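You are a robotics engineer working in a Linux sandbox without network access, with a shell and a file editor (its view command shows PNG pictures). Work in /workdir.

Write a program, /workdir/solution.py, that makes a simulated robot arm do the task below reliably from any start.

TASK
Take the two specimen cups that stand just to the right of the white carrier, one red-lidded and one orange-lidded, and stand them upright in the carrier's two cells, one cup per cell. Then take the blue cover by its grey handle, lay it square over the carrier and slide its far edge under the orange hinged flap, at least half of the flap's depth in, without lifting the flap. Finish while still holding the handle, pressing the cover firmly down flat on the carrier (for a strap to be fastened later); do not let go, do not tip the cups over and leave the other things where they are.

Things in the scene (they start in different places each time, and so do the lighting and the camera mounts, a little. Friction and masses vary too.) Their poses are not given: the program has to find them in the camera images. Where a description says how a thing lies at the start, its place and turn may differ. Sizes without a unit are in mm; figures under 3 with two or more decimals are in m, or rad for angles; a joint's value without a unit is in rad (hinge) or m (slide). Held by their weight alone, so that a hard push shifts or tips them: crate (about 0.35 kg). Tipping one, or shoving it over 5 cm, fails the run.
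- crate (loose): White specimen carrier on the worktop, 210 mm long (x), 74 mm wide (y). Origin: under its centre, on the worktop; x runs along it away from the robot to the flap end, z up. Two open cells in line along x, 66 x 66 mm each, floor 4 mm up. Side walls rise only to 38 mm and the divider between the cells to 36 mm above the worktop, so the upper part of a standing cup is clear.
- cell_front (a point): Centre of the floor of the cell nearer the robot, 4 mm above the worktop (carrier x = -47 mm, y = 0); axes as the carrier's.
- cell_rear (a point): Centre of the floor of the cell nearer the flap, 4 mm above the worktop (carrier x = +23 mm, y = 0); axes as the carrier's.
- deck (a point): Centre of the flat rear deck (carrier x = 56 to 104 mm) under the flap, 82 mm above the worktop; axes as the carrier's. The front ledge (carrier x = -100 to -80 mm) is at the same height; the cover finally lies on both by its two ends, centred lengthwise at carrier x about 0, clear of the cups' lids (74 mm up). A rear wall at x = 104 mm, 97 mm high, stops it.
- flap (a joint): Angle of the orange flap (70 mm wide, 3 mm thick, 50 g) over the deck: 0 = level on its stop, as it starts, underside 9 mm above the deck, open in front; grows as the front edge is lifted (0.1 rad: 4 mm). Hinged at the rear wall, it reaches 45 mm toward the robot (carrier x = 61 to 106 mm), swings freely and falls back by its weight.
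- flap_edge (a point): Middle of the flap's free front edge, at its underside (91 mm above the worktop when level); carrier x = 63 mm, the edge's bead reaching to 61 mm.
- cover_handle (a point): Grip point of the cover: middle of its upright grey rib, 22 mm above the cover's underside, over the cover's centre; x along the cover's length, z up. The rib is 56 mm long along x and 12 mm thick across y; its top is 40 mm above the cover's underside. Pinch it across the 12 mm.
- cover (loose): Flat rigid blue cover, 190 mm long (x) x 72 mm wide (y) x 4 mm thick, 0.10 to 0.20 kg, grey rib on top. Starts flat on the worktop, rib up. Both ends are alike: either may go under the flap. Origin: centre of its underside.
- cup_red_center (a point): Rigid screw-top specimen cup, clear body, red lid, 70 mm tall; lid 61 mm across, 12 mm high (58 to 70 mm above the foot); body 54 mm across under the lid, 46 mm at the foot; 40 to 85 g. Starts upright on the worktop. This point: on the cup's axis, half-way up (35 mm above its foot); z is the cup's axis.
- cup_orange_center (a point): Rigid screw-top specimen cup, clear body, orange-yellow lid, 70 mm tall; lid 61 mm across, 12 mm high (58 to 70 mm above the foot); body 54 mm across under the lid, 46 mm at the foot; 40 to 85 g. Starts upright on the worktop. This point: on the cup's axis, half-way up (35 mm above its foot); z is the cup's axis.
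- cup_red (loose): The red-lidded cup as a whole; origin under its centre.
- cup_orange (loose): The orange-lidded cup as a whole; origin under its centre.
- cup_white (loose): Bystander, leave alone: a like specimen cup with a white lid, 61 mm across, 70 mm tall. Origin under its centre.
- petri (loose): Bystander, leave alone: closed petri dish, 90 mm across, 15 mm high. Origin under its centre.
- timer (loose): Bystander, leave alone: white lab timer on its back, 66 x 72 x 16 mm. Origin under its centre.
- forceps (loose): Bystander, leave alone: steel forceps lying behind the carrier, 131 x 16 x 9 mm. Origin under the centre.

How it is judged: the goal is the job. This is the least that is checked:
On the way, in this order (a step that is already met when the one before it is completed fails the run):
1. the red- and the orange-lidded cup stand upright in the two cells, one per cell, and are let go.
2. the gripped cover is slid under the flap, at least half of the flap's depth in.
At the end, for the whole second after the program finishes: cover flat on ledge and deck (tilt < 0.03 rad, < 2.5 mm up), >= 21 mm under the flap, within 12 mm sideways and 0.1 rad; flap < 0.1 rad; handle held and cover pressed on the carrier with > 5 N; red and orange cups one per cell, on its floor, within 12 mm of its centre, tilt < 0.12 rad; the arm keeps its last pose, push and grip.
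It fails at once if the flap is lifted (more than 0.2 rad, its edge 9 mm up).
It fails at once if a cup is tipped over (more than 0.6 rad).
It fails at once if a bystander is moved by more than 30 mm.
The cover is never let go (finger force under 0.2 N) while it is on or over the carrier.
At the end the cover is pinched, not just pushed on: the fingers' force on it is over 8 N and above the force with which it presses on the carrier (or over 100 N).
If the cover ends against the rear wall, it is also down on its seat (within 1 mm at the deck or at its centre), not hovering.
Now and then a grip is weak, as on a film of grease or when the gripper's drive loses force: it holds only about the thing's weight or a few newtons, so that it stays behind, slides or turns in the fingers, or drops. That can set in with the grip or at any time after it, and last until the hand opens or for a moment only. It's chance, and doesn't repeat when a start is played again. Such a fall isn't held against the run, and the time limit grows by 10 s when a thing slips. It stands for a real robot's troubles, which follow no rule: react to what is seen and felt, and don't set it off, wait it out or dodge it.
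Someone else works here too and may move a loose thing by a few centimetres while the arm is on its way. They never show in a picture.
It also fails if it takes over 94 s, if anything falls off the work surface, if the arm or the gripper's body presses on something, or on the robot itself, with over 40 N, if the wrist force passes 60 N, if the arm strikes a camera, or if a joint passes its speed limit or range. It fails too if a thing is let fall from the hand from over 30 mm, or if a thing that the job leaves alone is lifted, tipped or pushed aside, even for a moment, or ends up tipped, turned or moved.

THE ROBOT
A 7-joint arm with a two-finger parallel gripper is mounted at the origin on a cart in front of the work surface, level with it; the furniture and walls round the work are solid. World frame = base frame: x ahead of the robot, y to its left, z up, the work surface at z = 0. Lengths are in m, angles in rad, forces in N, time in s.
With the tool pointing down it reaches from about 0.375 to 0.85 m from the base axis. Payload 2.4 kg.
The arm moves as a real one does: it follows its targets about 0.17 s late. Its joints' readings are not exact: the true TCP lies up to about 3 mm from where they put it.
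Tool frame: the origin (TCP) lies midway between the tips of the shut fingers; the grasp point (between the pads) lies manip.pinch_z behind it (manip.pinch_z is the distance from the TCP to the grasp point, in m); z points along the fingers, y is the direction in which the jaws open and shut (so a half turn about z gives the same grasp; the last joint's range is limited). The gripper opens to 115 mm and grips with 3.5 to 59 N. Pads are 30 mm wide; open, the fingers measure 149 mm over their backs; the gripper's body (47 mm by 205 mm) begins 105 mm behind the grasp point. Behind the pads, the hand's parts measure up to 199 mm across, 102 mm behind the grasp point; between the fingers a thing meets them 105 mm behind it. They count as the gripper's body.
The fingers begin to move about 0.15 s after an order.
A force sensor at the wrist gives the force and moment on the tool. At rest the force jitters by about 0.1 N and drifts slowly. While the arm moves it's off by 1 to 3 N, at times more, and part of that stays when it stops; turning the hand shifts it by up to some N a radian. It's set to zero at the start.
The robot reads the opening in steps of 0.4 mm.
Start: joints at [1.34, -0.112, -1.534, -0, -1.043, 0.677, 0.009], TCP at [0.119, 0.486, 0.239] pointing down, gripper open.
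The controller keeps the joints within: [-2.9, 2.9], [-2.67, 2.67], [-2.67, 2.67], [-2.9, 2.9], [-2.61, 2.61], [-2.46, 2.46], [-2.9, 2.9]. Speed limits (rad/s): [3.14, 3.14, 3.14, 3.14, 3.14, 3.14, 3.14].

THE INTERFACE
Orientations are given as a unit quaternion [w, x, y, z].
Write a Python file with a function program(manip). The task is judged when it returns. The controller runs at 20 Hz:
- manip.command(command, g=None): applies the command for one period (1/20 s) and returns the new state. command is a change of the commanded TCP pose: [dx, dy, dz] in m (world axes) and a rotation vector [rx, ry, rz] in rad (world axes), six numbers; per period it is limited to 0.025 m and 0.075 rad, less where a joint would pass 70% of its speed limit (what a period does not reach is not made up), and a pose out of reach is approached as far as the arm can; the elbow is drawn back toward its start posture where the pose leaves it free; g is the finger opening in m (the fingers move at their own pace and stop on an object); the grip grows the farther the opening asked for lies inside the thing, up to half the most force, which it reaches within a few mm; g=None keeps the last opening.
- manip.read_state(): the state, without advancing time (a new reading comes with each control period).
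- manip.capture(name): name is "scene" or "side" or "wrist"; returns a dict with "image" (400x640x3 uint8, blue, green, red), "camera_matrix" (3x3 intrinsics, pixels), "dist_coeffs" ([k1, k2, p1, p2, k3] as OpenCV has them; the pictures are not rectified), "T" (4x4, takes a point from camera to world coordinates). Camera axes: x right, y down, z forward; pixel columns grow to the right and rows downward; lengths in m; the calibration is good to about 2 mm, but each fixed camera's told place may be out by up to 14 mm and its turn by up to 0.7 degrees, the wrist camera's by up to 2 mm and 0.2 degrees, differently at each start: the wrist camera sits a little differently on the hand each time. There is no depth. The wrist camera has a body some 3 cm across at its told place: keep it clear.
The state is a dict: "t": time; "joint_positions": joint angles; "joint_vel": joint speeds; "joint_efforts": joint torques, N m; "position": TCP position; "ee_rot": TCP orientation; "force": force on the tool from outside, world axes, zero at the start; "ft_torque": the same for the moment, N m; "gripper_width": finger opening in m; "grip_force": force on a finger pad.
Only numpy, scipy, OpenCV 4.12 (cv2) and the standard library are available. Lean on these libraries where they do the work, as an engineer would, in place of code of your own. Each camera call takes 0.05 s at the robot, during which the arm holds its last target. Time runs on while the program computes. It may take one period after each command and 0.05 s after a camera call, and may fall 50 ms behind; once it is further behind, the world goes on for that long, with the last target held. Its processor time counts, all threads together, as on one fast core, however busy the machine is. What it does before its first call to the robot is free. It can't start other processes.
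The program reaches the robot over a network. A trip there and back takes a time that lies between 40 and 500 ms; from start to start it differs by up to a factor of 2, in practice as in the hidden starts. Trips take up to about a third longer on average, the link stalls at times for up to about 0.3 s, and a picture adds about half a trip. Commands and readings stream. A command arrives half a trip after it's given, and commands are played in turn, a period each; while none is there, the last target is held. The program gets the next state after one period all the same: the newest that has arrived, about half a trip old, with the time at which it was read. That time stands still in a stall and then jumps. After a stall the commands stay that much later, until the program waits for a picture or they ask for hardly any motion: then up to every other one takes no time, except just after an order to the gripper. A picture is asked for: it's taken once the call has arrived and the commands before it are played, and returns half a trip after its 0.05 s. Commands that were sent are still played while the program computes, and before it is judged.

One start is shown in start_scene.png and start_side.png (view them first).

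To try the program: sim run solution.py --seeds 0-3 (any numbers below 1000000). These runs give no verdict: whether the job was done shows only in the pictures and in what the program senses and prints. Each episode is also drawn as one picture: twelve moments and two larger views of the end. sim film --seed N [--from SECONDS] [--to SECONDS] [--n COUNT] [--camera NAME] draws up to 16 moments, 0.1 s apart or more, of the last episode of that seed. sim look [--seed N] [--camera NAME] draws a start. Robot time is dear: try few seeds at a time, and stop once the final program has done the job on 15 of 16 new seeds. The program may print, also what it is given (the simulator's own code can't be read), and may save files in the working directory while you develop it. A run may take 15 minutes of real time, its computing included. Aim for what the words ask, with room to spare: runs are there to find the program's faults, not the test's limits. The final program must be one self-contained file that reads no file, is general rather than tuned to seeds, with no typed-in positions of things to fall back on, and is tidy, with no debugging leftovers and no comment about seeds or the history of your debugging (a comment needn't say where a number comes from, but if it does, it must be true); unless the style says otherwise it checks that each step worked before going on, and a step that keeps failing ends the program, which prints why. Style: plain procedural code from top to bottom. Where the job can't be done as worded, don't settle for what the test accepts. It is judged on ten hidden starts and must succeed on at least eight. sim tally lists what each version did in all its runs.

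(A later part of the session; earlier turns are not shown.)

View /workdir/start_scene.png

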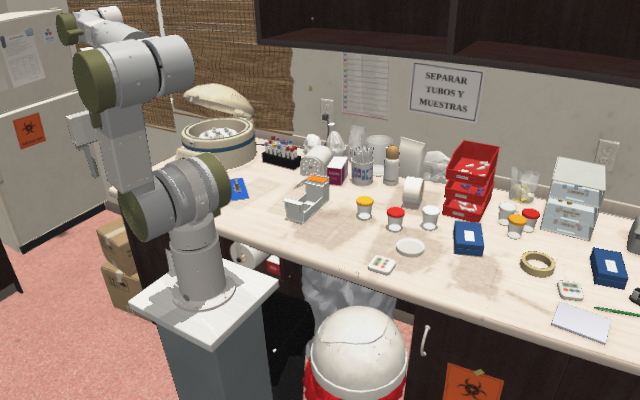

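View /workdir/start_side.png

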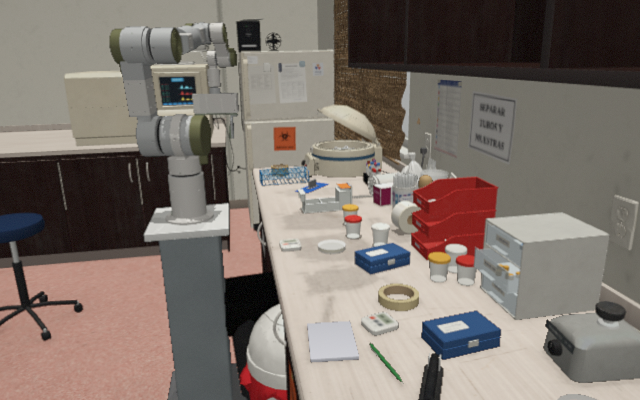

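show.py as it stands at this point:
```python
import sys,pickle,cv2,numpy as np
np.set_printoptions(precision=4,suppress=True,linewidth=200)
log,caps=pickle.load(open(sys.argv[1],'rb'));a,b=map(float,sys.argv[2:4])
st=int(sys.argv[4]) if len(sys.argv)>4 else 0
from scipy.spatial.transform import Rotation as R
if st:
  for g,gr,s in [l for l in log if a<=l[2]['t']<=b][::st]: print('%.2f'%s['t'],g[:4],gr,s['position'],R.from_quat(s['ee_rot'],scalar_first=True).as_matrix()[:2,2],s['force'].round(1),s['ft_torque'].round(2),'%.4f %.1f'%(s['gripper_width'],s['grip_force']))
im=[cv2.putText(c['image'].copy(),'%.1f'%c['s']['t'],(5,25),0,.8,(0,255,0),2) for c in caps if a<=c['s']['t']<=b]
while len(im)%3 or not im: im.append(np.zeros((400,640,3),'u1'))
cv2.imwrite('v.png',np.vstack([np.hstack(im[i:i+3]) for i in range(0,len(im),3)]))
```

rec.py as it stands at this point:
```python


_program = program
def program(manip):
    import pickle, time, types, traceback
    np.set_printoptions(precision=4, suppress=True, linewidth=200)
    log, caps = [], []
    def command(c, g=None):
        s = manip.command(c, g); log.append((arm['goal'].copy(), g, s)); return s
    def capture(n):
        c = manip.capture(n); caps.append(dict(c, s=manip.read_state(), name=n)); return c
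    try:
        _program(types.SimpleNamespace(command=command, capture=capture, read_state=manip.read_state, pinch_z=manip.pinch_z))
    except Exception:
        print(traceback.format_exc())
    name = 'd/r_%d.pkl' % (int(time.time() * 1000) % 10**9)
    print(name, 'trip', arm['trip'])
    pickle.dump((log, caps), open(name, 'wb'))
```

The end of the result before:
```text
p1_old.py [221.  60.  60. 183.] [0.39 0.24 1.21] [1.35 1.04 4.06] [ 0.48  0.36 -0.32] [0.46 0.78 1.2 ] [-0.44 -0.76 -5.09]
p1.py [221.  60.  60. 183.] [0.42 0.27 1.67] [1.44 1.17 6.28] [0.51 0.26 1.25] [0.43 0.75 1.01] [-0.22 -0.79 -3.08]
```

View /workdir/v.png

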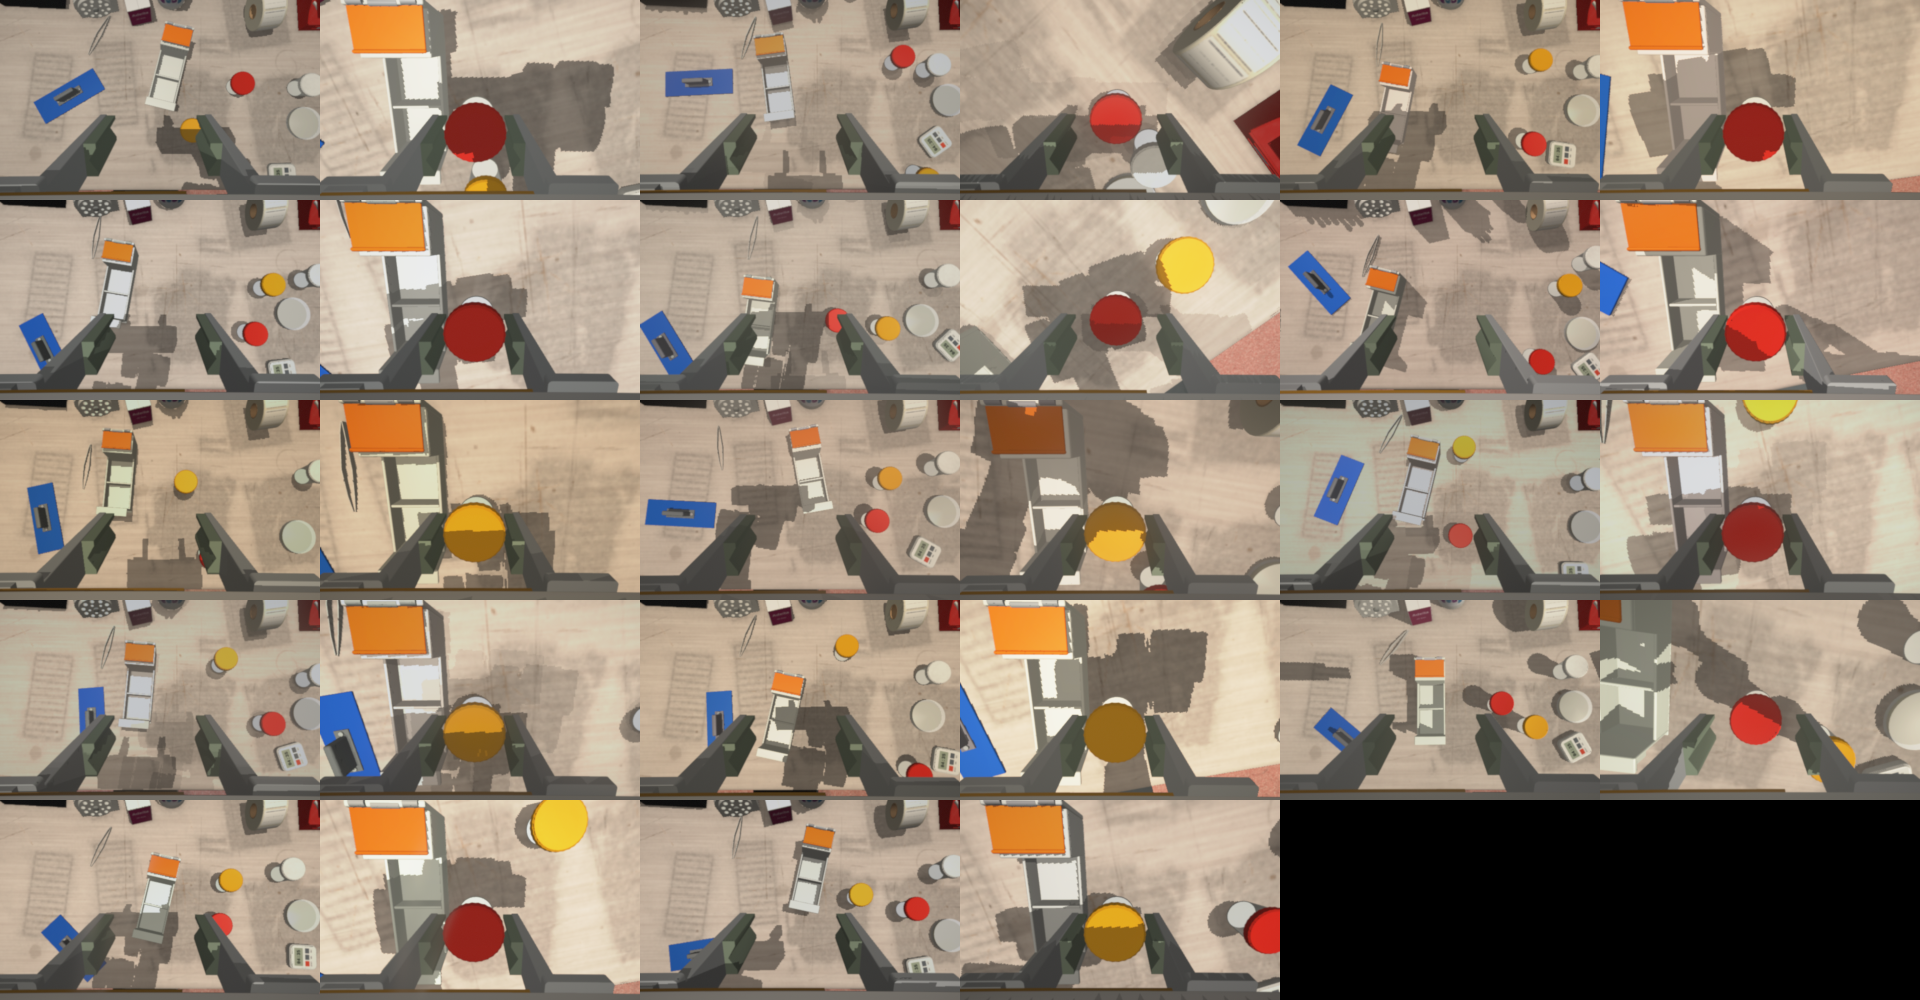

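```bash
cd /workdir; cat > mk.py <<'E'
import sys
name,kind,obj,cond=sys.argv[1:5]
rec=open('rec.py').read().replace('''        s = manip.command(c, g);''','''        s0 = manip.read_state(); w = s0['gripper_width']; goal = arm['goal']
        if g is not None: F['g'] = g
        if F['on'] is None and s0['grip_force'] > 20 and (w > .03) == (%r == 'cup'):
            F['n'] += 1; n = F['n']
            if %s: F['on'] = 0; F['w'] = w; print('FAULT', s0['t'], s0['position'])
        if F['on'] is not None and F['on'] >= 0:
            F['on'] += 1
            if F['g'] > F['w'] or (%r == 'drop' and F['on'] > 8): F['on'] = -1; g = F['g']
            else: g = F['w'] + (.003 if %r == 'drop' else -.0004)
        s = manip.command(c, g);'''%(obj,cond,kind,kind)).replace("    log, caps = [], []","    log, caps = [], []; F = dict(on=None, n=0, g=.1)")
open(name,'w').write(open('p1.py').read()+open('p2.py').read()+rec)
E
python3 mk.py f1.py drop cup 'n>36'; python3 mk.py f2.py weak cup 'n>22'; python3 mk.py f3.py weak cover 'n>205'; python3 mk.py f4.py drop cover 'n>125'
for i in 1 2 3 4; do sim run f$i.py --seeds 2$((i+1)) > o$i.txt 2>&1; grep -vE "^    (bias|\{)" o$i.txt; done
```

```text
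seed 22: ran (25.65 s)
  peaks (forces smoothed over 0.04 s; joint_speed as a share of its limit): {'wrist_N': 3.4, 'joint_speed': 0.39}
  printed:
    FAULT 13.6083 [ 0.5342 -0.0325  0.097 ]
    14 s: the cup slipped out; looking again
    Stopped: not to be seen, or not standing as it should: red.
    d/r_214857336.pkl trip 0.08
seed 22 drawn, picture: /workdir/pics/film_17_22.png
1 run
seed 23: ran (57.27 s)
  peaks (forces smoothed over 0.04 s; joint_speed as a share of its limit): {'wrist_N': 12.09, 'joint_speed': 0.4}; upsets: ['cup_red was moved 27 mm at 6.6 s']
  printed:
    FAULT 12.4083 [ 0.5117 -0.2275  0.0963]
    cup [-0.0379  0.0797] [0.0005 0.    ] 0.0 0.05
    cup [-0.0005 -0.0004] [0.0004 0.0002] 0.0 0.05
    cell orange (array([-0.0446,  0.0006]), np.float64(0.006840936252561624))
    cup [-0.0087  0.0846] [ 0.0001 -0.    ] 0.0 0.05
    cup [-0.0003 -0.0001] [-0.      0.0001] 0.0 0.05
    cell orange (array([-0.0446,  0.0005]), np.float64(0.006879254626862009))
    cell red (array([0.0212, 0.0006]), np.float64(0.0047010808872983935))
    cover 0 [-0.0187  0.0905  0.0008  0.0332  0.0046] 0.0008439887603192474 [-0.3077 -0.6169 -1.6807]
    cover 0 [-0.0441  0.0003 -0.0018  0.0321  0.0012] 0.0011488800400662384 [-0.3732 -0.7483 -1.462 ]
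    cover 1 [-0.043  -0.0004  0.0001  0.0073  0.0005] 5.4973455249555315e-05 [-0.2203 -0.8278 -1.5072]
    cover 2 [-0.0379  0.0001 -0.0014  0.001  -0.0021] 9.051300923630738e-05 [-0.5642 -0.4854 -1.5262]
    cover 3 [-0.0251 -0.0002  0.0023  0.0008 -0.005 ] 0.00021742187828612577 [-0.567  -0.7391 -1.4101]
    cover 4 [ 0.0003 -0.0002  0.001   0.0002 -0.0135] 0.00036302447951873894 [-0.5559 -0.7353 -1.4519]
    press 0.09798611197764863 0.09739526037856658 -0.022444008119331782
    press 0.09598611197764863 0.09662805044518644 -0.1506475573026742
    press 0.09398611197764863 0.09544662947283739 10.66073224737084
    press 0.0933789723862615 0.09544420530596551 12.896955436208493
    end 0.0009526239949660853 -0.00026380272422549543 -0.000130896893099558 [ 0.0816 -0.0151] 13.068067471790204
    Done: the cups are in their cells and the cover is pressed down under the flap.
    d/r_214937442.pkl trip 0.08
seed 23 drawn, picture: /workdir/pics/film_18_23.png
1 run
seed 24: ran (90.25 s, 0.25 s of it while the program computed)
  peaks (forces smoothed over 0.04 s; joint_speed as a share of its limit): {'wrist_N': 11.03, 'joint_speed': 0.5}; upsets: ['cup_red was moved 35 mm at 6.6 s']
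  printed:
    cup [-0.0306  0.0804] [0.0004 0.0022] 0.0 0.05
    cup [-0.0005  0.0011] [0.0002 0.0019] 0.0 0.05
    cell orange (array([-0.0453,  0.0005]), np.float64(0.004101045482472317))
    cup [-0.0014  0.0832] [-0.      0.0019] 0.0 0.05
    cup [-0.0005  0.0002] [-0.      0.0019] 0.0 0.05
    cell orange (array([-0.0452,  0.0001]), np.float64(0.004058520607200292))
    cell red (array([0.021 , 0.0004]), np.float64(0.0021631554919160734))
    cover 0 [-0.0188  0.0914 -0.0006  0.0331 -0.0004] 0.0007568355806857794 [-0.0759  0.5849 -2.4778]
    cover 0 [-0.0437  0.0005  0.004   0.0324 -0.0024] 0.00042442388966881084 [ 0.0669  0.2264 -2.4309]
    cover 1 [-0.0434  0.0002 -0.0028  0.0072 -0.0047] 0.00048328031503453865 [ 0.2548  0.1936 -2.1453]
    cover 2 [-0.0374 -0.0007  0.0001  0.0012 -0.0045] 0.00013324420012723932 [ 0.0999  0.5537 -2.027 ]
    cover 3 [-0.0254  0.0008 -0.0012  0.0012 -0.0043] 0.00040563194193843794 [ 0.0622  0.1052 -2.3068]
    cover 4 [-0.0002 -0.0004  0.0045  0.0011 -0.0068] 0.0004563208710921899 [ 0.0933  0.0866 -2.1939]
    press 0.09779573285820047 0.0970372296290221 0.14057065614363617
    FAULT 55.4 [ 0.4724 -0.1039  0.0964]
    press 0.09579573285820046 0.09630100344512087 -0.021689816409006468
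    56 s: the grip gave way; taking the cover afresh
    cover 0 [-0.0225  0.0921  0.003   0.033  -0.0002] 0.002427188224199698 [-0.2307  0.1335 -2.3739]
    cover 0 [-0.0437  0.0004  0.0024  0.0323 -0.0023] 0.0005594658164741549 [ 0.1971  0.3533 -2.4528]
    cover 1 [-0.043  -0.0001 -0.0023  0.0073 -0.0035] 0.0003852457792237353 [ 0.029   0.2079 -2.2565]
    cover 2 [-0.0377 -0.0006  0.0026  0.0012 -0.0047] 0.00018879115474112264 [-0.3868  0.3914 -2.208 ]
    cover 3 [-0.0254  0.0007 -0.0034  0.0013 -0.0045] 0.00039908070546080523 [-0.2791  0.1617 -2.3426]
    cover 4 [-0.0002 -0.0003  0.0037  0.0011 -0.0076] 0.00035258608753532816 [-0.1407  0.1551 -2.3645]
    press 0.09793611255459422 0.09733002530796164 0.05796289015633427
    press 0.09593611255459422 0.0965924508625342 0.043576492627486196
    press 0.09393611255459422 0.0952806487657716 10.916588144563029
    press 0.09337549221724205 0.09527352225230518 12.948535251141298
    end 0.0003915624550031802 -0.00037782004811833176 0.0036925921424433446 [ 0.0816 -0.0055] 13.00996446800878
    Done: the cups are in their cells and the cover is pressed down under the flap.
    d/r_215061649.pkl trip 0.08
seed 24 drawn, picture: /workdir/pics/film_19_24.png
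1 run
seed 25: ran (83.55 s)
  peaks (forces smoothed over 0.04 s; joint_speed as a share of its limit): {'wrist_N': 23.98, 'joint_speed': 0.4}
  printed:
    cup [-0.0233  0.0848] [0.0003 0.0016] 0.0 0.05
    cup [-0.0003 -0.0006] [0.0003 0.0016] 0.0 0.05
    cell red (array([-0.045 ,  0.0003]), np.float64(0.005666809855339708))
    cup [0.0044 0.0829] [-0.      0.0018] 0.0 0.05
    cup [-0.0006  0.    ] [-0.      0.0018] 0.0 0.05
    cell red (array([-0.045 ,  0.0002]), np.float64(0.005504408599235961))
    cell orange (array([0.0208, 0.0009]), np.float64(0.0020342035513423178))
    cover 0 [-0.0202  0.0914  0.0017  0.0321 -0.0016] 0.0006084736046897968 [-0.3168 -0.2952 -1.9935]
    cover 0 [-0.0425  0.001  -0.0017  0.0332 -0.0015] 0.0008082844909189545 [-0.2843  0.2306 -2.0803]
    cover 1 [-0.043  -0.     -0.0034  0.0073  0.0011] 0.0002443004792636639 [-0.1314 -0.059  -2.084 ]
    FAULT 50.1583 [0.5057 0.0557 0.1032]
    51 s: the cover has moved in the fingers; taking the cover afresh
    cover 0 [-0.0223  0.0909  0.0029  0.0322  0.0006] 0.0017453208539180078 [-0.1941  0.0335 -1.9824]
    cover 0 [-0.0428  0.0014 -0.0016  0.0333  0.0008] 0.0009062537381998939 [-0.1027 -0.112  -1.875 ]
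    cover 1 [-0.0426 -0.0005  0.0009  0.0072  0.0016] 0.000306638930888879 [ 0.0873  0.0458 -1.9452]
    cover 2 [-0.0381  0.0001 -0.0022  0.001   0.0013] 0.00017263238171663815 [-0.1167 -0.0511 -2.002 ]
    cover 3 [-0.0252  0.0001 -0.0006  0.0012  0.002 ] 0.00037135157846932644 [-0.0988 -0.0251 -1.8672]
    cover 4 [-0.0001 -0.0003  0.0007  0.0015  0.0069] 0.00023835194400811423 [-0.1926  0.1892 -1.9079]
    press 0.09776215281524693 0.09727553688012835 -0.059832882916714514
    press 0.09576215281524693 0.09635693190133257 -0.24549601120411224
    press 0.09376215281524693 0.09563590538090587 10.896750388004397
    press 0.0931979256130659 0.0956291372507457 13.06857238341086
    end 0.0009629890052780125 -0.00016751211513208922 0.0019281196009307694 [0.0813 0.0054] 13.327570401352991
    Done: the cups are in their cells and the cover is pressed down under the flap.
    d/r_215169748.pkl trip 0.08
seed 25 drawn, picture: /workdir/pics/film_20_25.png
1 run
```

```bash
cd /workdir; python3 show.py d/r_214937442.pkl 12 16 8; python3 show.py d/r_215061649.pkl 55 75 8;python3 show.py d/r_215169748.pkl 50 62 8;  python3 show.py d/r_214857336.pkl 13 26
```

View /workdir/v.png

```text
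12.01 [ 0.5127 -0.2288  0.0916  0.0878] None [ 0.5111 -0.2279  0.0647] [-0.0042  0.0022] [-0.9 -0.5 -1.2] [-0.04  0.   -0.01] 0.0606 29.5
12.41 [ 0.5002 -0.2114  0.097   0.0878] None [ 0.5117 -0.2275  0.0963] [0.0006 0.    ] [-0.1 -1.5 -1.2] [-0.04  0.05 -0.02] 0.0606 29.5
12.78 [ 0.4649 -0.1626  0.097   0.0878] 0.06019 [ 0.4823 -0.1862  0.0985] [-0.0014  0.001 ] [-1.  -2.   0.4] [ 0.02  0.04 -0.01] 0.0606 29.5
13.20 [ 0.4634 -0.1604  0.097   0.0878] 0.06019 [ 0.4639 -0.161   0.0969] [-0.0003  0.0006] [-0.8 -0.5 -0.8] [-0.01  0.02 -0.01] 0.0610 26.6
13.76 [ 0.4537 -0.1401  0.097   0.0876] 0.06019 [ 0.4611 -0.156   0.0963] [-0.0005  0.0003] [-0.  -1.4 -1.1] [-0.08  0.   -0.  ] 0.0610 26.6
14.18 [ 0.4297 -0.0895  0.097   0.0871] 0.06019 [ 0.4395 -0.1095  0.0972] [0.0003 0.0004] [-0.4  0.4 -0.4] [-0.    0.02 -0.01] 0.0610 26.6
14.56 [ 0.4255 -0.0808  0.097   0.087 ] 0.06019 [ 0.4261 -0.0817  0.0968] [0.0001 0.0005] [-0.4 -0.3 -1. ] [-0.01  0.03 -0.01] 0.0610 26.6
15.13 [ 0.425  -0.0812  0.097   0.087 ] 0.06019 [ 0.4253 -0.0808  0.0965] [-0.0002  0.0004] [-0.3 -0.7 -0.9] [-0.03  0.01  0.  ] 0.0610 26.6
15.54 [ 0.425  -0.0812  0.0856  0.087 ] 0.06019 [ 0.4239 -0.0805  0.0926] [-0.0005  0.0005] [-0.4 -0.2 -0.7] [-0.03  0.04 -0.02] 0.0610 26.6
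15.93 [ 0.425  -0.0812  0.0716  0.087 ] 0.06019 [ 0.4247 -0.0807  0.0779] [-0.0005  0.0004] [-0.8 -0.3 -0.7] [-0.04  0.02 -0.01] 0.0610 26.6
55.00 [ 0.4727 -0.1036  0.0978  0.0006] None [ 0.4721 -0.1039  0.097 ] [-0.0016  0.0008] [ 0.1  0.1 -2.2] [-0.02  0.02  0.01] 0.0120 29.5
55.40 [ 0.4727 -0.1036  0.0958  0.0006] None [ 0.4724 -0.1039  0.0964] [-0.0018  0.0008] [-0.1  0.2 -2.2] [-0.03  0.01  0.01] 0.0120 29.5
55.79 [ 0.4727 -0.1036  0.0958  0.0006] 0.011645 [ 0.473  -0.1042  0.0963] [-0.0003  0.0001] [ 0.2  0.2 -2.3] [-0.02  0.02 -0.  ] 0.0120 13.2
56.19 [ 0.4727 -0.1036  0.0958  0.0006] 0.011645 [ 0.4723 -0.1041  0.0952] [-0.0013  0.0003] [-0.1  0.  -2.6] [-0.03  0.02  0.  ] 0.0120 13.2
56.76 [ 0.4727 -0.1036  0.0958  0.0006] 0.011645 [ 0.4722 -0.1041  0.0951] [-0.0013  0.0003] [-0.1  0.1 -1.9] [-0.01  0.04  0.01] 0.0120 13.2
57.17 [ 0.4614 -0.1036  0.0961  0.0006] 0.011645 [ 0.4718 -0.104   0.095 ] [ 0.0061 -0.0013] [ 2.3 -0.3  5.5] [ 0.03 -0.33 -0.01] 0.0120 14.0
57.55 [ 0.4474 -0.1036  0.0964  0.0006] 0.011645 [ 0.4577 -0.1021  0.095 ] [ 0.0032 -0.0004] [1.7 0.5 5.3] [ 0.15 -0.37 -0.  ] 0.0120 13.7
57.96 [ 0.4334 -0.1035  0.0967  0.0006] 0.011645 [ 0.4389 -0.1036  0.0951] [-0.0035  0.0009] [ 0.3  0.6 -0.5] [ 0.03 -0.25  0.01] 0.0120 13.2
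58.37 [ 0.4298 -0.1035  0.0968  0.0006] 0.011645 [ 0.4293 -0.104   0.0959] [-0.0022  0.0005] [-0.   0.4 -2.1] [-0.02  0.01  0.01] 0.0120 13.2
58.76 [ 0.4298 -0.1035  0.0968  0.0006] 0.011645 [ 0.4291 -0.104   0.0959] [-0.0019  0.0005] [ 0.   0.4 -2.3] [-0.03  0.    0.01] 0.0120 13.2
59.33 [ 0.4298 -0.1035  0.1075  0.0006] 0.011645 [ 0.4291 -0.104   0.0963] [-0.0012  0.0003] [ 0.3  0.3 -2.6] [-0.03 -0.02  0.01] 0.0120 13.2
59.73 [ 0.4303 -0.1022  0.129   0.0037] 0.011645 [ 0.43   -0.1042  0.1239] [ 0.0009 -0.0002] [ 0.4 -0.  -1.4] [-0.02  0.01  0.01] 0.0120 13.2
60.12 [ 0.45   -0.0471  0.129   0.133 ] 0.011645 [ 0.4371 -0.0812  0.1301] [-0.0002 -0.0002] [ 0.6 -1.3 -2.5] [-0.07  0.01  0.01] 0.0120 13.2
60.52 [0.4771 0.0282 0.129  0.3095] 0.011645 [ 0.4619 -0.0101  0.1295] [-0.0024  0.    ] [ 0.6  0.5 -2. ] [-0.03  0.01 -0.  ] 0.0120 13.2
60.92 [0.5041 0.1035 0.129  0.486 ] 0.011645 [0.4887 0.0649 0.1292] [-0.0034 -0.0005] [-1.4 -0.2 -2.4] [-0.03  0.02  0.01] 0.0120 13.2
61.32 [0.5311 0.1788 0.129  0.6625] 0.011645 [0.5155 0.1399 0.1287] [-0.0046 -0.0013] [ 0.7  0.2 -1.1] [-0.02  0.01  0.01] 0.0120 13.2
61.72 [0.5575 0.2526 0.129  0.8354] 0.011645 [0.5423 0.2149 0.128 ] [-0.0059 -0.0024] [ 1.5 -0.9 -3.7] [-0.02  0.01  0.  ] 0.0120 13.2
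62.12 [0.5646 0.2723 0.1226 0.8815] 0.011645 [0.5619 0.2685 0.1271] [-0.0037 -0.0016] [ 0.8  0.1 -2.4] [0.05 0.   0.01] 0.0120 13.2
62.52 [0.5646 0.2723 0.076  0.8815] 0.011645 [0.5634 0.2714 0.0978] [-0.004  -0.0018] [-1.3 -0.  -3.2] [-0.03  0.06  0.01] 0.0120 13.2
62.92 [0.5646 0.2723 0.07   0.8815] 0.011645 [0.5634 0.2717 0.07  ] [-0.0031 -0.0015] [-0.4 -0.1 -2.6] [-0.04  0.02  0.01] 0.0120 13.2
63.33 [0.5646 0.2723 0.0639 0.8815] 0.011645 [0.5643 0.2722 0.0686] [-0.0005 -0.0003] [-0.6  0.2 -2.1] [-0.02  0.03  0.  ] 0.0120 13.2
63.72 [0.5646 0.2723 0.0499 0.8815] 0.011645 [0.5638 0.272  0.0558] [-0.0017 -0.0009] [-0.6  0.6 -2.8] [-0.02  0.01  0.01] 0.0120 13.2
64.12 [0.5646 0.2723 0.0359 0.8815] 0.011645 [0.5639 0.272  0.0416] [-0.0015 -0.0008] [-0.2  0.8 -2.2] [-0.02  0.03  0.  ] 0.0120 13.2
64.53 [0.5646 0.2723 0.0219 0.8815] 0.011645 [0.564  0.272  0.0276] [-0.0015 -0.0007] [-0.1  0.5 -2.1] [-0.03  0.02  0.  ] 0.0120 13.2
64.92 [0.5646 0.2723 0.014  0.8815] 0.011645 [0.5636 0.2718 0.0145] [-0.0022 -0.0011] [-0.2 -0.3 -2.6] [-0.02  0.02  0.  ] 0.0120 13.2
65.31 [0.5646 0.2723 0.014  0.8815] None [0.5642 0.2721 0.0135] [-0.0009 -0.0005] [-0.4  0.1 -2.2] [-0.03  0.03  0.01] 0.0120 13.2
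65.71 [0.5646 0.2723 0.014  0.8815] None [0.5645 0.2722 0.0133] [-0.0002 -0.0002] [-0.   0.2 -0.5] [-0.03  0.02 -0.  ] 0.0387 0.0
66.12 [0.5646 0.2723 0.0183 0.8815] None [0.5645 0.2723 0.0132] [-0.0002 -0.0002] [-0.1  0.  -0.4] [-0.02  0.01  0.02] 0.0500 0.0
66.53 [0.5646 0.2723 0.084  0.8815] None [0.5634 0.2717 0.0451] [-0.0032 -0.0016] [-0.5 -0.2 -1. ] [-0.02 -0.01  0.01] 0.0500 0.0
66.92 [0.5646 0.2723 0.1531 0.8815] None [0.5647 0.2722 0.1256] [ 0.0002 -0.0004] [ 0.1 -0.7 -0.2] [-0.03  0.03  0.02] 0.0500 0.0
67.32 [0.5528 0.2633 0.1824 0.772 ] 0.086 [0.562  0.2709 0.1613] [0.0023 0.001 ] [ 0.7 -0.2 -1.8] [ 0.   -0.08  0.02] 0.0540 0.0
67.72 [0.5097 0.2304 0.2644 0.3703] 0.086 [0.5291 0.2478 0.229 ] [0.1071 0.0645] [ 0.7 -0.4  0.6] [-0.08  0.13  0.01] 0.0858 0.0
68.12 [0.4729 0.2022 0.3344 0.0273] 0.086 [0.4879 0.2142 0.308 ] [0.2689 0.0485] [-0.9  0.5 -1.3] [-0.11  0.36 -0.  ] 0.0861 0.0
68.52 [0.47 0.2  0.34 0.  ] None [0.4692 0.2003 0.3442] [0.3445 0.0077] [ 0.3  0.5 -0.3] [-0.04  0.42  0.02] 0.0861 0.0
69.08 [0.4708 0.2006 0.3383 0.0073] 0.05 [0.4691 0.1994 0.3391] [ 0.3408 -0.0004] [ 0.3  0.4 -0.2] [-0.04  0.41  0.02] 0.0861 0.0
69.49 [0.5021 0.225  0.2706 0.3068] 0.05 [0.4812 0.2113 0.306 ] [0.2858 0.0301] [-2.7  0.  -1.2] [-0.09  0.39 -0.  ] 0.0562 0.0
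69.90 [0.5449 0.2584 0.178  0.7159] 0.05 [0.5239 0.2428 0.2153] [0.1218 0.0592] [ 0.4  1.8 -0.4] [-0.12  0.16 -0.  ] 0.0500 0.0
70.30 [0.5625 0.2721 0.14   0.8836] None [0.5567 0.2678 0.1362] [0.0007 0.0041] [ 0.1  0.5 -1.6] [-0.03 -0.05  0.01] 0.0500 0.0
70.98 [0.5625 0.2723 0.1388 0.8842] None [0.5629 0.2725 0.1377] [-0.0005 -0.0021] [-0.5 -0.  -0.5] [-0.02  0.02  0.02] 0.0500 0.0
71.38 [0.5623 0.2738 0.0822 0.8877] None [0.5643 0.2746 0.1141] [ 0.0031 -0.0008] [-0.   0.7  0.9] [-0.04  0.04  0.01] 0.0500 0.0
71.78 [0.5623 0.2738 0.055  0.8877] None [0.562  0.2737 0.0569] [-0.0025 -0.0034] [ 0.7  0.4 -1.1] [-0.03  0.02  0.  ] 0.0500 0.0
72.34 [0.5623 0.2738 0.055  0.8877] None [0.5632 0.2743 0.0534] [ 0.0009 -0.0018] [-0.3  0.1 -0.6] [-0.03  0.02  0.01] 0.0500 0.0
72.74 [0.563  0.2737 0.0524 0.8853] None [0.5621 0.2741 0.0524] [-0.0011 -0.0021] [ 0.1  0.2 -0.4] [-0.04  0.02  0.01] 0.0500 0.0
73.14 [0.563  0.2737 0.0384 0.8853] None [0.5623 0.2749 0.052 ] [0.0005 0.0002] [-0.4  0.2 -0. ] [-0.02  0.01  0.01] 0.0500 0.0
73.54 [0.563  0.2737 0.0244 0.8853] None [0.5623 0.2736 0.0369] [-0.0011 -0.0004] [ 0.2  0.3 -0.4] [-0.03  0.02  0.01] 0.0500 0.0
73.93 [0.563  0.2737 0.014  0.8853] None [0.5625 0.2737 0.0228] [-0.0012 -0.0002] [-0.8 -0.2 -0.4] [-0.03  0.03  0.01] 0.0500 0.0
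74.33 [0.563  0.2737 0.014  0.8853] 0.0 [0.5624 0.2737 0.0136] [-0.0014 -0.0002] [-0.2  0.1 -0.2] [-0.02  0.01  0.02] 0.0500 0.0
74.73 [0.563  0.2737 0.014  0.8853] None [0.5627 0.2738 0.0136] [-0.0006  0.0002] [-0.2 -0.1 -0.4] [-0.03  0.03  0.01] 0.0314 0.0
50.02 [ 0.5061  0.0558  0.1036 -0.0692] None [0.5057 0.0557 0.1034] [-0.0005  0.0006] [-0.1  0.1 -1.8] [-0.04  0.02  0.01] 0.0120 29.5
50.41 [ 0.5098  0.0556  0.0996 -0.0668] 0.015045 [0.5063 0.0554 0.1002] [-0.0027  0.0003] [-0.8  0.4 -1.9] [-0.05  0.01  0.01] 0.0120 29.5
50.82 [ 0.5108  0.0556  0.0986 -0.0662] None [0.5098 0.0553 0.0976] [-0.0018  0.0004] [-0.2 -0.3 -0.4] [-0.03  0.01  0.  ] 0.0150 0.0
51.38 [ 0.5108  0.0556  0.0986 -0.0662] None [0.5103 0.0553 0.098 ] [-0.0012  0.0005] [ 0.   0.1 -1.9] [-0.03  0.01  0.01] 0.0120 29.5
51.81 [ 0.5108  0.0556  0.0986 -0.0662] None [0.5104 0.0553 0.0981] [-0.001   0.0005] [-0.3 -0.1 -1.9] [-0.03  0.01  0.01] 0.0120 29.5
52.43 [ 0.5108  0.0556  0.1093 -0.0662] None [0.5109 0.0554 0.0986] [-0.0002  0.0007] [-0.1  0.5 -2.3] [-0.04  0.05 -0.  ] 0.0120 29.5
52.83 [ 0.51    0.0567  0.129  -0.0592] None [0.5124 0.0556 0.1241] [0.0032 0.001 ] [-0.1 -0.1 -1.6] [-0.04  0.   -0.  ] 0.0120 29.5
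53.23 [0.4762 0.1046 0.129  0.2286] None [0.4997 0.0701 0.1309] [-0.0009  0.0002] [-0.1  0.1 -1.7] [-0.11  0.04 -0.01] 0.0120 29.5
53.43 [0.43   0.1699 0.129  0.6218] None [0.4786 0.1013 0.1314] [-0.0003  0.0006] [-0.2  0.7 -2.7] [-0.04  0.01  0.  ] 0.0120 29.5
54.02 [0.3843 0.2346 0.129  1.011 ] None [0.429  0.1714 0.1298] [-0.0008  0.0003] [ 0.8  0.1 -2.5] [-0.04 -0.01 -0.  ] 0.0120 29.5
54.43 [0.3697 0.2553 0.1258 1.1355] None [0.3834 0.2366 0.1302] [-0.0005  0.0008] [-1.   1.3 -1.8] [ 0.03  0.05 -0.  ] 0.0120 29.5
54.77 [0.3697 0.2553 0.0801 1.1355] None [0.37   0.2542 0.1272] [-0.0002  0.0007] [-0.4  0.1 -1. ] [-0.01  0.03  0.  ] 0.0120 29.5
55.23 [0.3697 0.2553 0.07   1.1355] None [0.3683 0.2544 0.0785] [-0.0035 -0.0017] [-0.3  0.6 -2.6] [-0.02  0.04 -0.01] 0.0120 29.5
55.63 [0.3697 0.2553 0.0687 1.1355] None [0.3697 0.2553 0.0701] [-0.      0.0001] [-0.4  0.2 -1.7] [-0.04  0.02  0.  ] 0.0120 29.5
56.03 [0.3697 0.2553 0.0551 1.1355] None [0.3693 0.2551 0.0622] [-0.0009 -0.0006] [ 0.1  0.  -1.6] [-0.04  0.02  0.01] 0.0120 29.5
56.43 [0.3697 0.2553 0.0411 1.1355] None [0.3693 0.255  0.0491] [-0.001  -0.0007] [-0.6 -0.1 -2.3] [-0.04  0.03  0.  ] 0.0120 29.5
56.83 [0.3697 0.2553 0.0271 1.1355] None [0.3694 0.2551 0.0355] [-0.0007 -0.0005] [-0.  -0.2 -2.1] [-0.03  0.03 -0.01] 0.0120 29.5
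57.23 [0.3697 0.2553 0.0144 1.1355] None [0.3705 0.2559 0.0227] [0.0014 0.001 ] [-0.1 -1.4  4.1] [0.27 0.05 0.02] 0.0120 29.5
57.62 [0.3697 0.2553 0.0237 1.1355] None [0.3707 0.2556 0.0182] [ 0.0008 -0.0002] [-3.  -2.7 23.8] [-0.34  0.77 -0.01] 0.0120 29.5
58.03 [0.3697 0.2553 0.0237 1.1355] None [0.3679 0.2539 0.0193] [-0.0035 -0.0028] [ 0.3  0.2 -0.4] [-0.01  0.01 -0.  ] 0.0325 0.0
58.41 [0.3697 0.2553 0.0237 1.1355] None [0.3694 0.2549 0.0228] [-0.0006 -0.0008] [ 0.1 -0.1 -0.3] [-0.04  0.03  0.  ] 0.0500 0.0
58.83 [0.3697 0.2553 0.0737 1.1355] None [0.3685 0.2543 0.0319] [-0.0028 -0.0023] [-0.6  0.  -0.6] [-0.03  0.01 -0.01] 0.0500 0.0
59.23 [0.3697 0.2553 0.1478 1.1355] None [0.3701 0.2555 0.1017] [0.0008 0.0002] [-0.3 -0.1 -0.8] [-0.03  0.02 -0.  ] 0.0500 0.0
59.62 [0.3763 0.2516 0.1719 1.0604] 0.086 [0.37   0.2553 0.156 ] [0.0008 0.0002] [ 0.1 -0.5  0.3] [-0.03  0.02  0.01] 0.0500 0.0
60.03 [0.4115 0.2323 0.235  0.6624] 0.086 [0.386  0.2454 0.1906] [0.0355 0.046 ] [ 1.9  0.7 -2. ] [-0.09  0.06  0.01] 0.0843 0.0
60.42 [0.4486 0.2118 0.3016 0.242 ] 0.086 [0.4193 0.2265 0.2553] [0.153  0.0905] [-0.1  0.4 -0.5] [-0.17  0.2  -0.  ] 0.0861 0.0
60.83 [0.47 0.2  0.34 0.  ] None [0.456  0.2037 0.3201] [0.2981 0.034 ] [-0.5  0.  -1. ] [-0.11  0.36 -0.02] 0.0861 0.0
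61.23 [0.47 0.2  0.34 0.  ] None [0.4678 0.1989 0.3402] [0.3405 0.0026] [-0.   0.2 -0.5] [-0.05  0.42  0.  ] 0.0861 0.0
61.81 [0.468  0.2012 0.336  0.0225] 0.05 [0.4697 0.1999 0.3397] [ 0.3422 -0.    ] [-0.2 -0.2 -0.5] [-0.04  0.43 -0.  ] 0.0861 0.0
```

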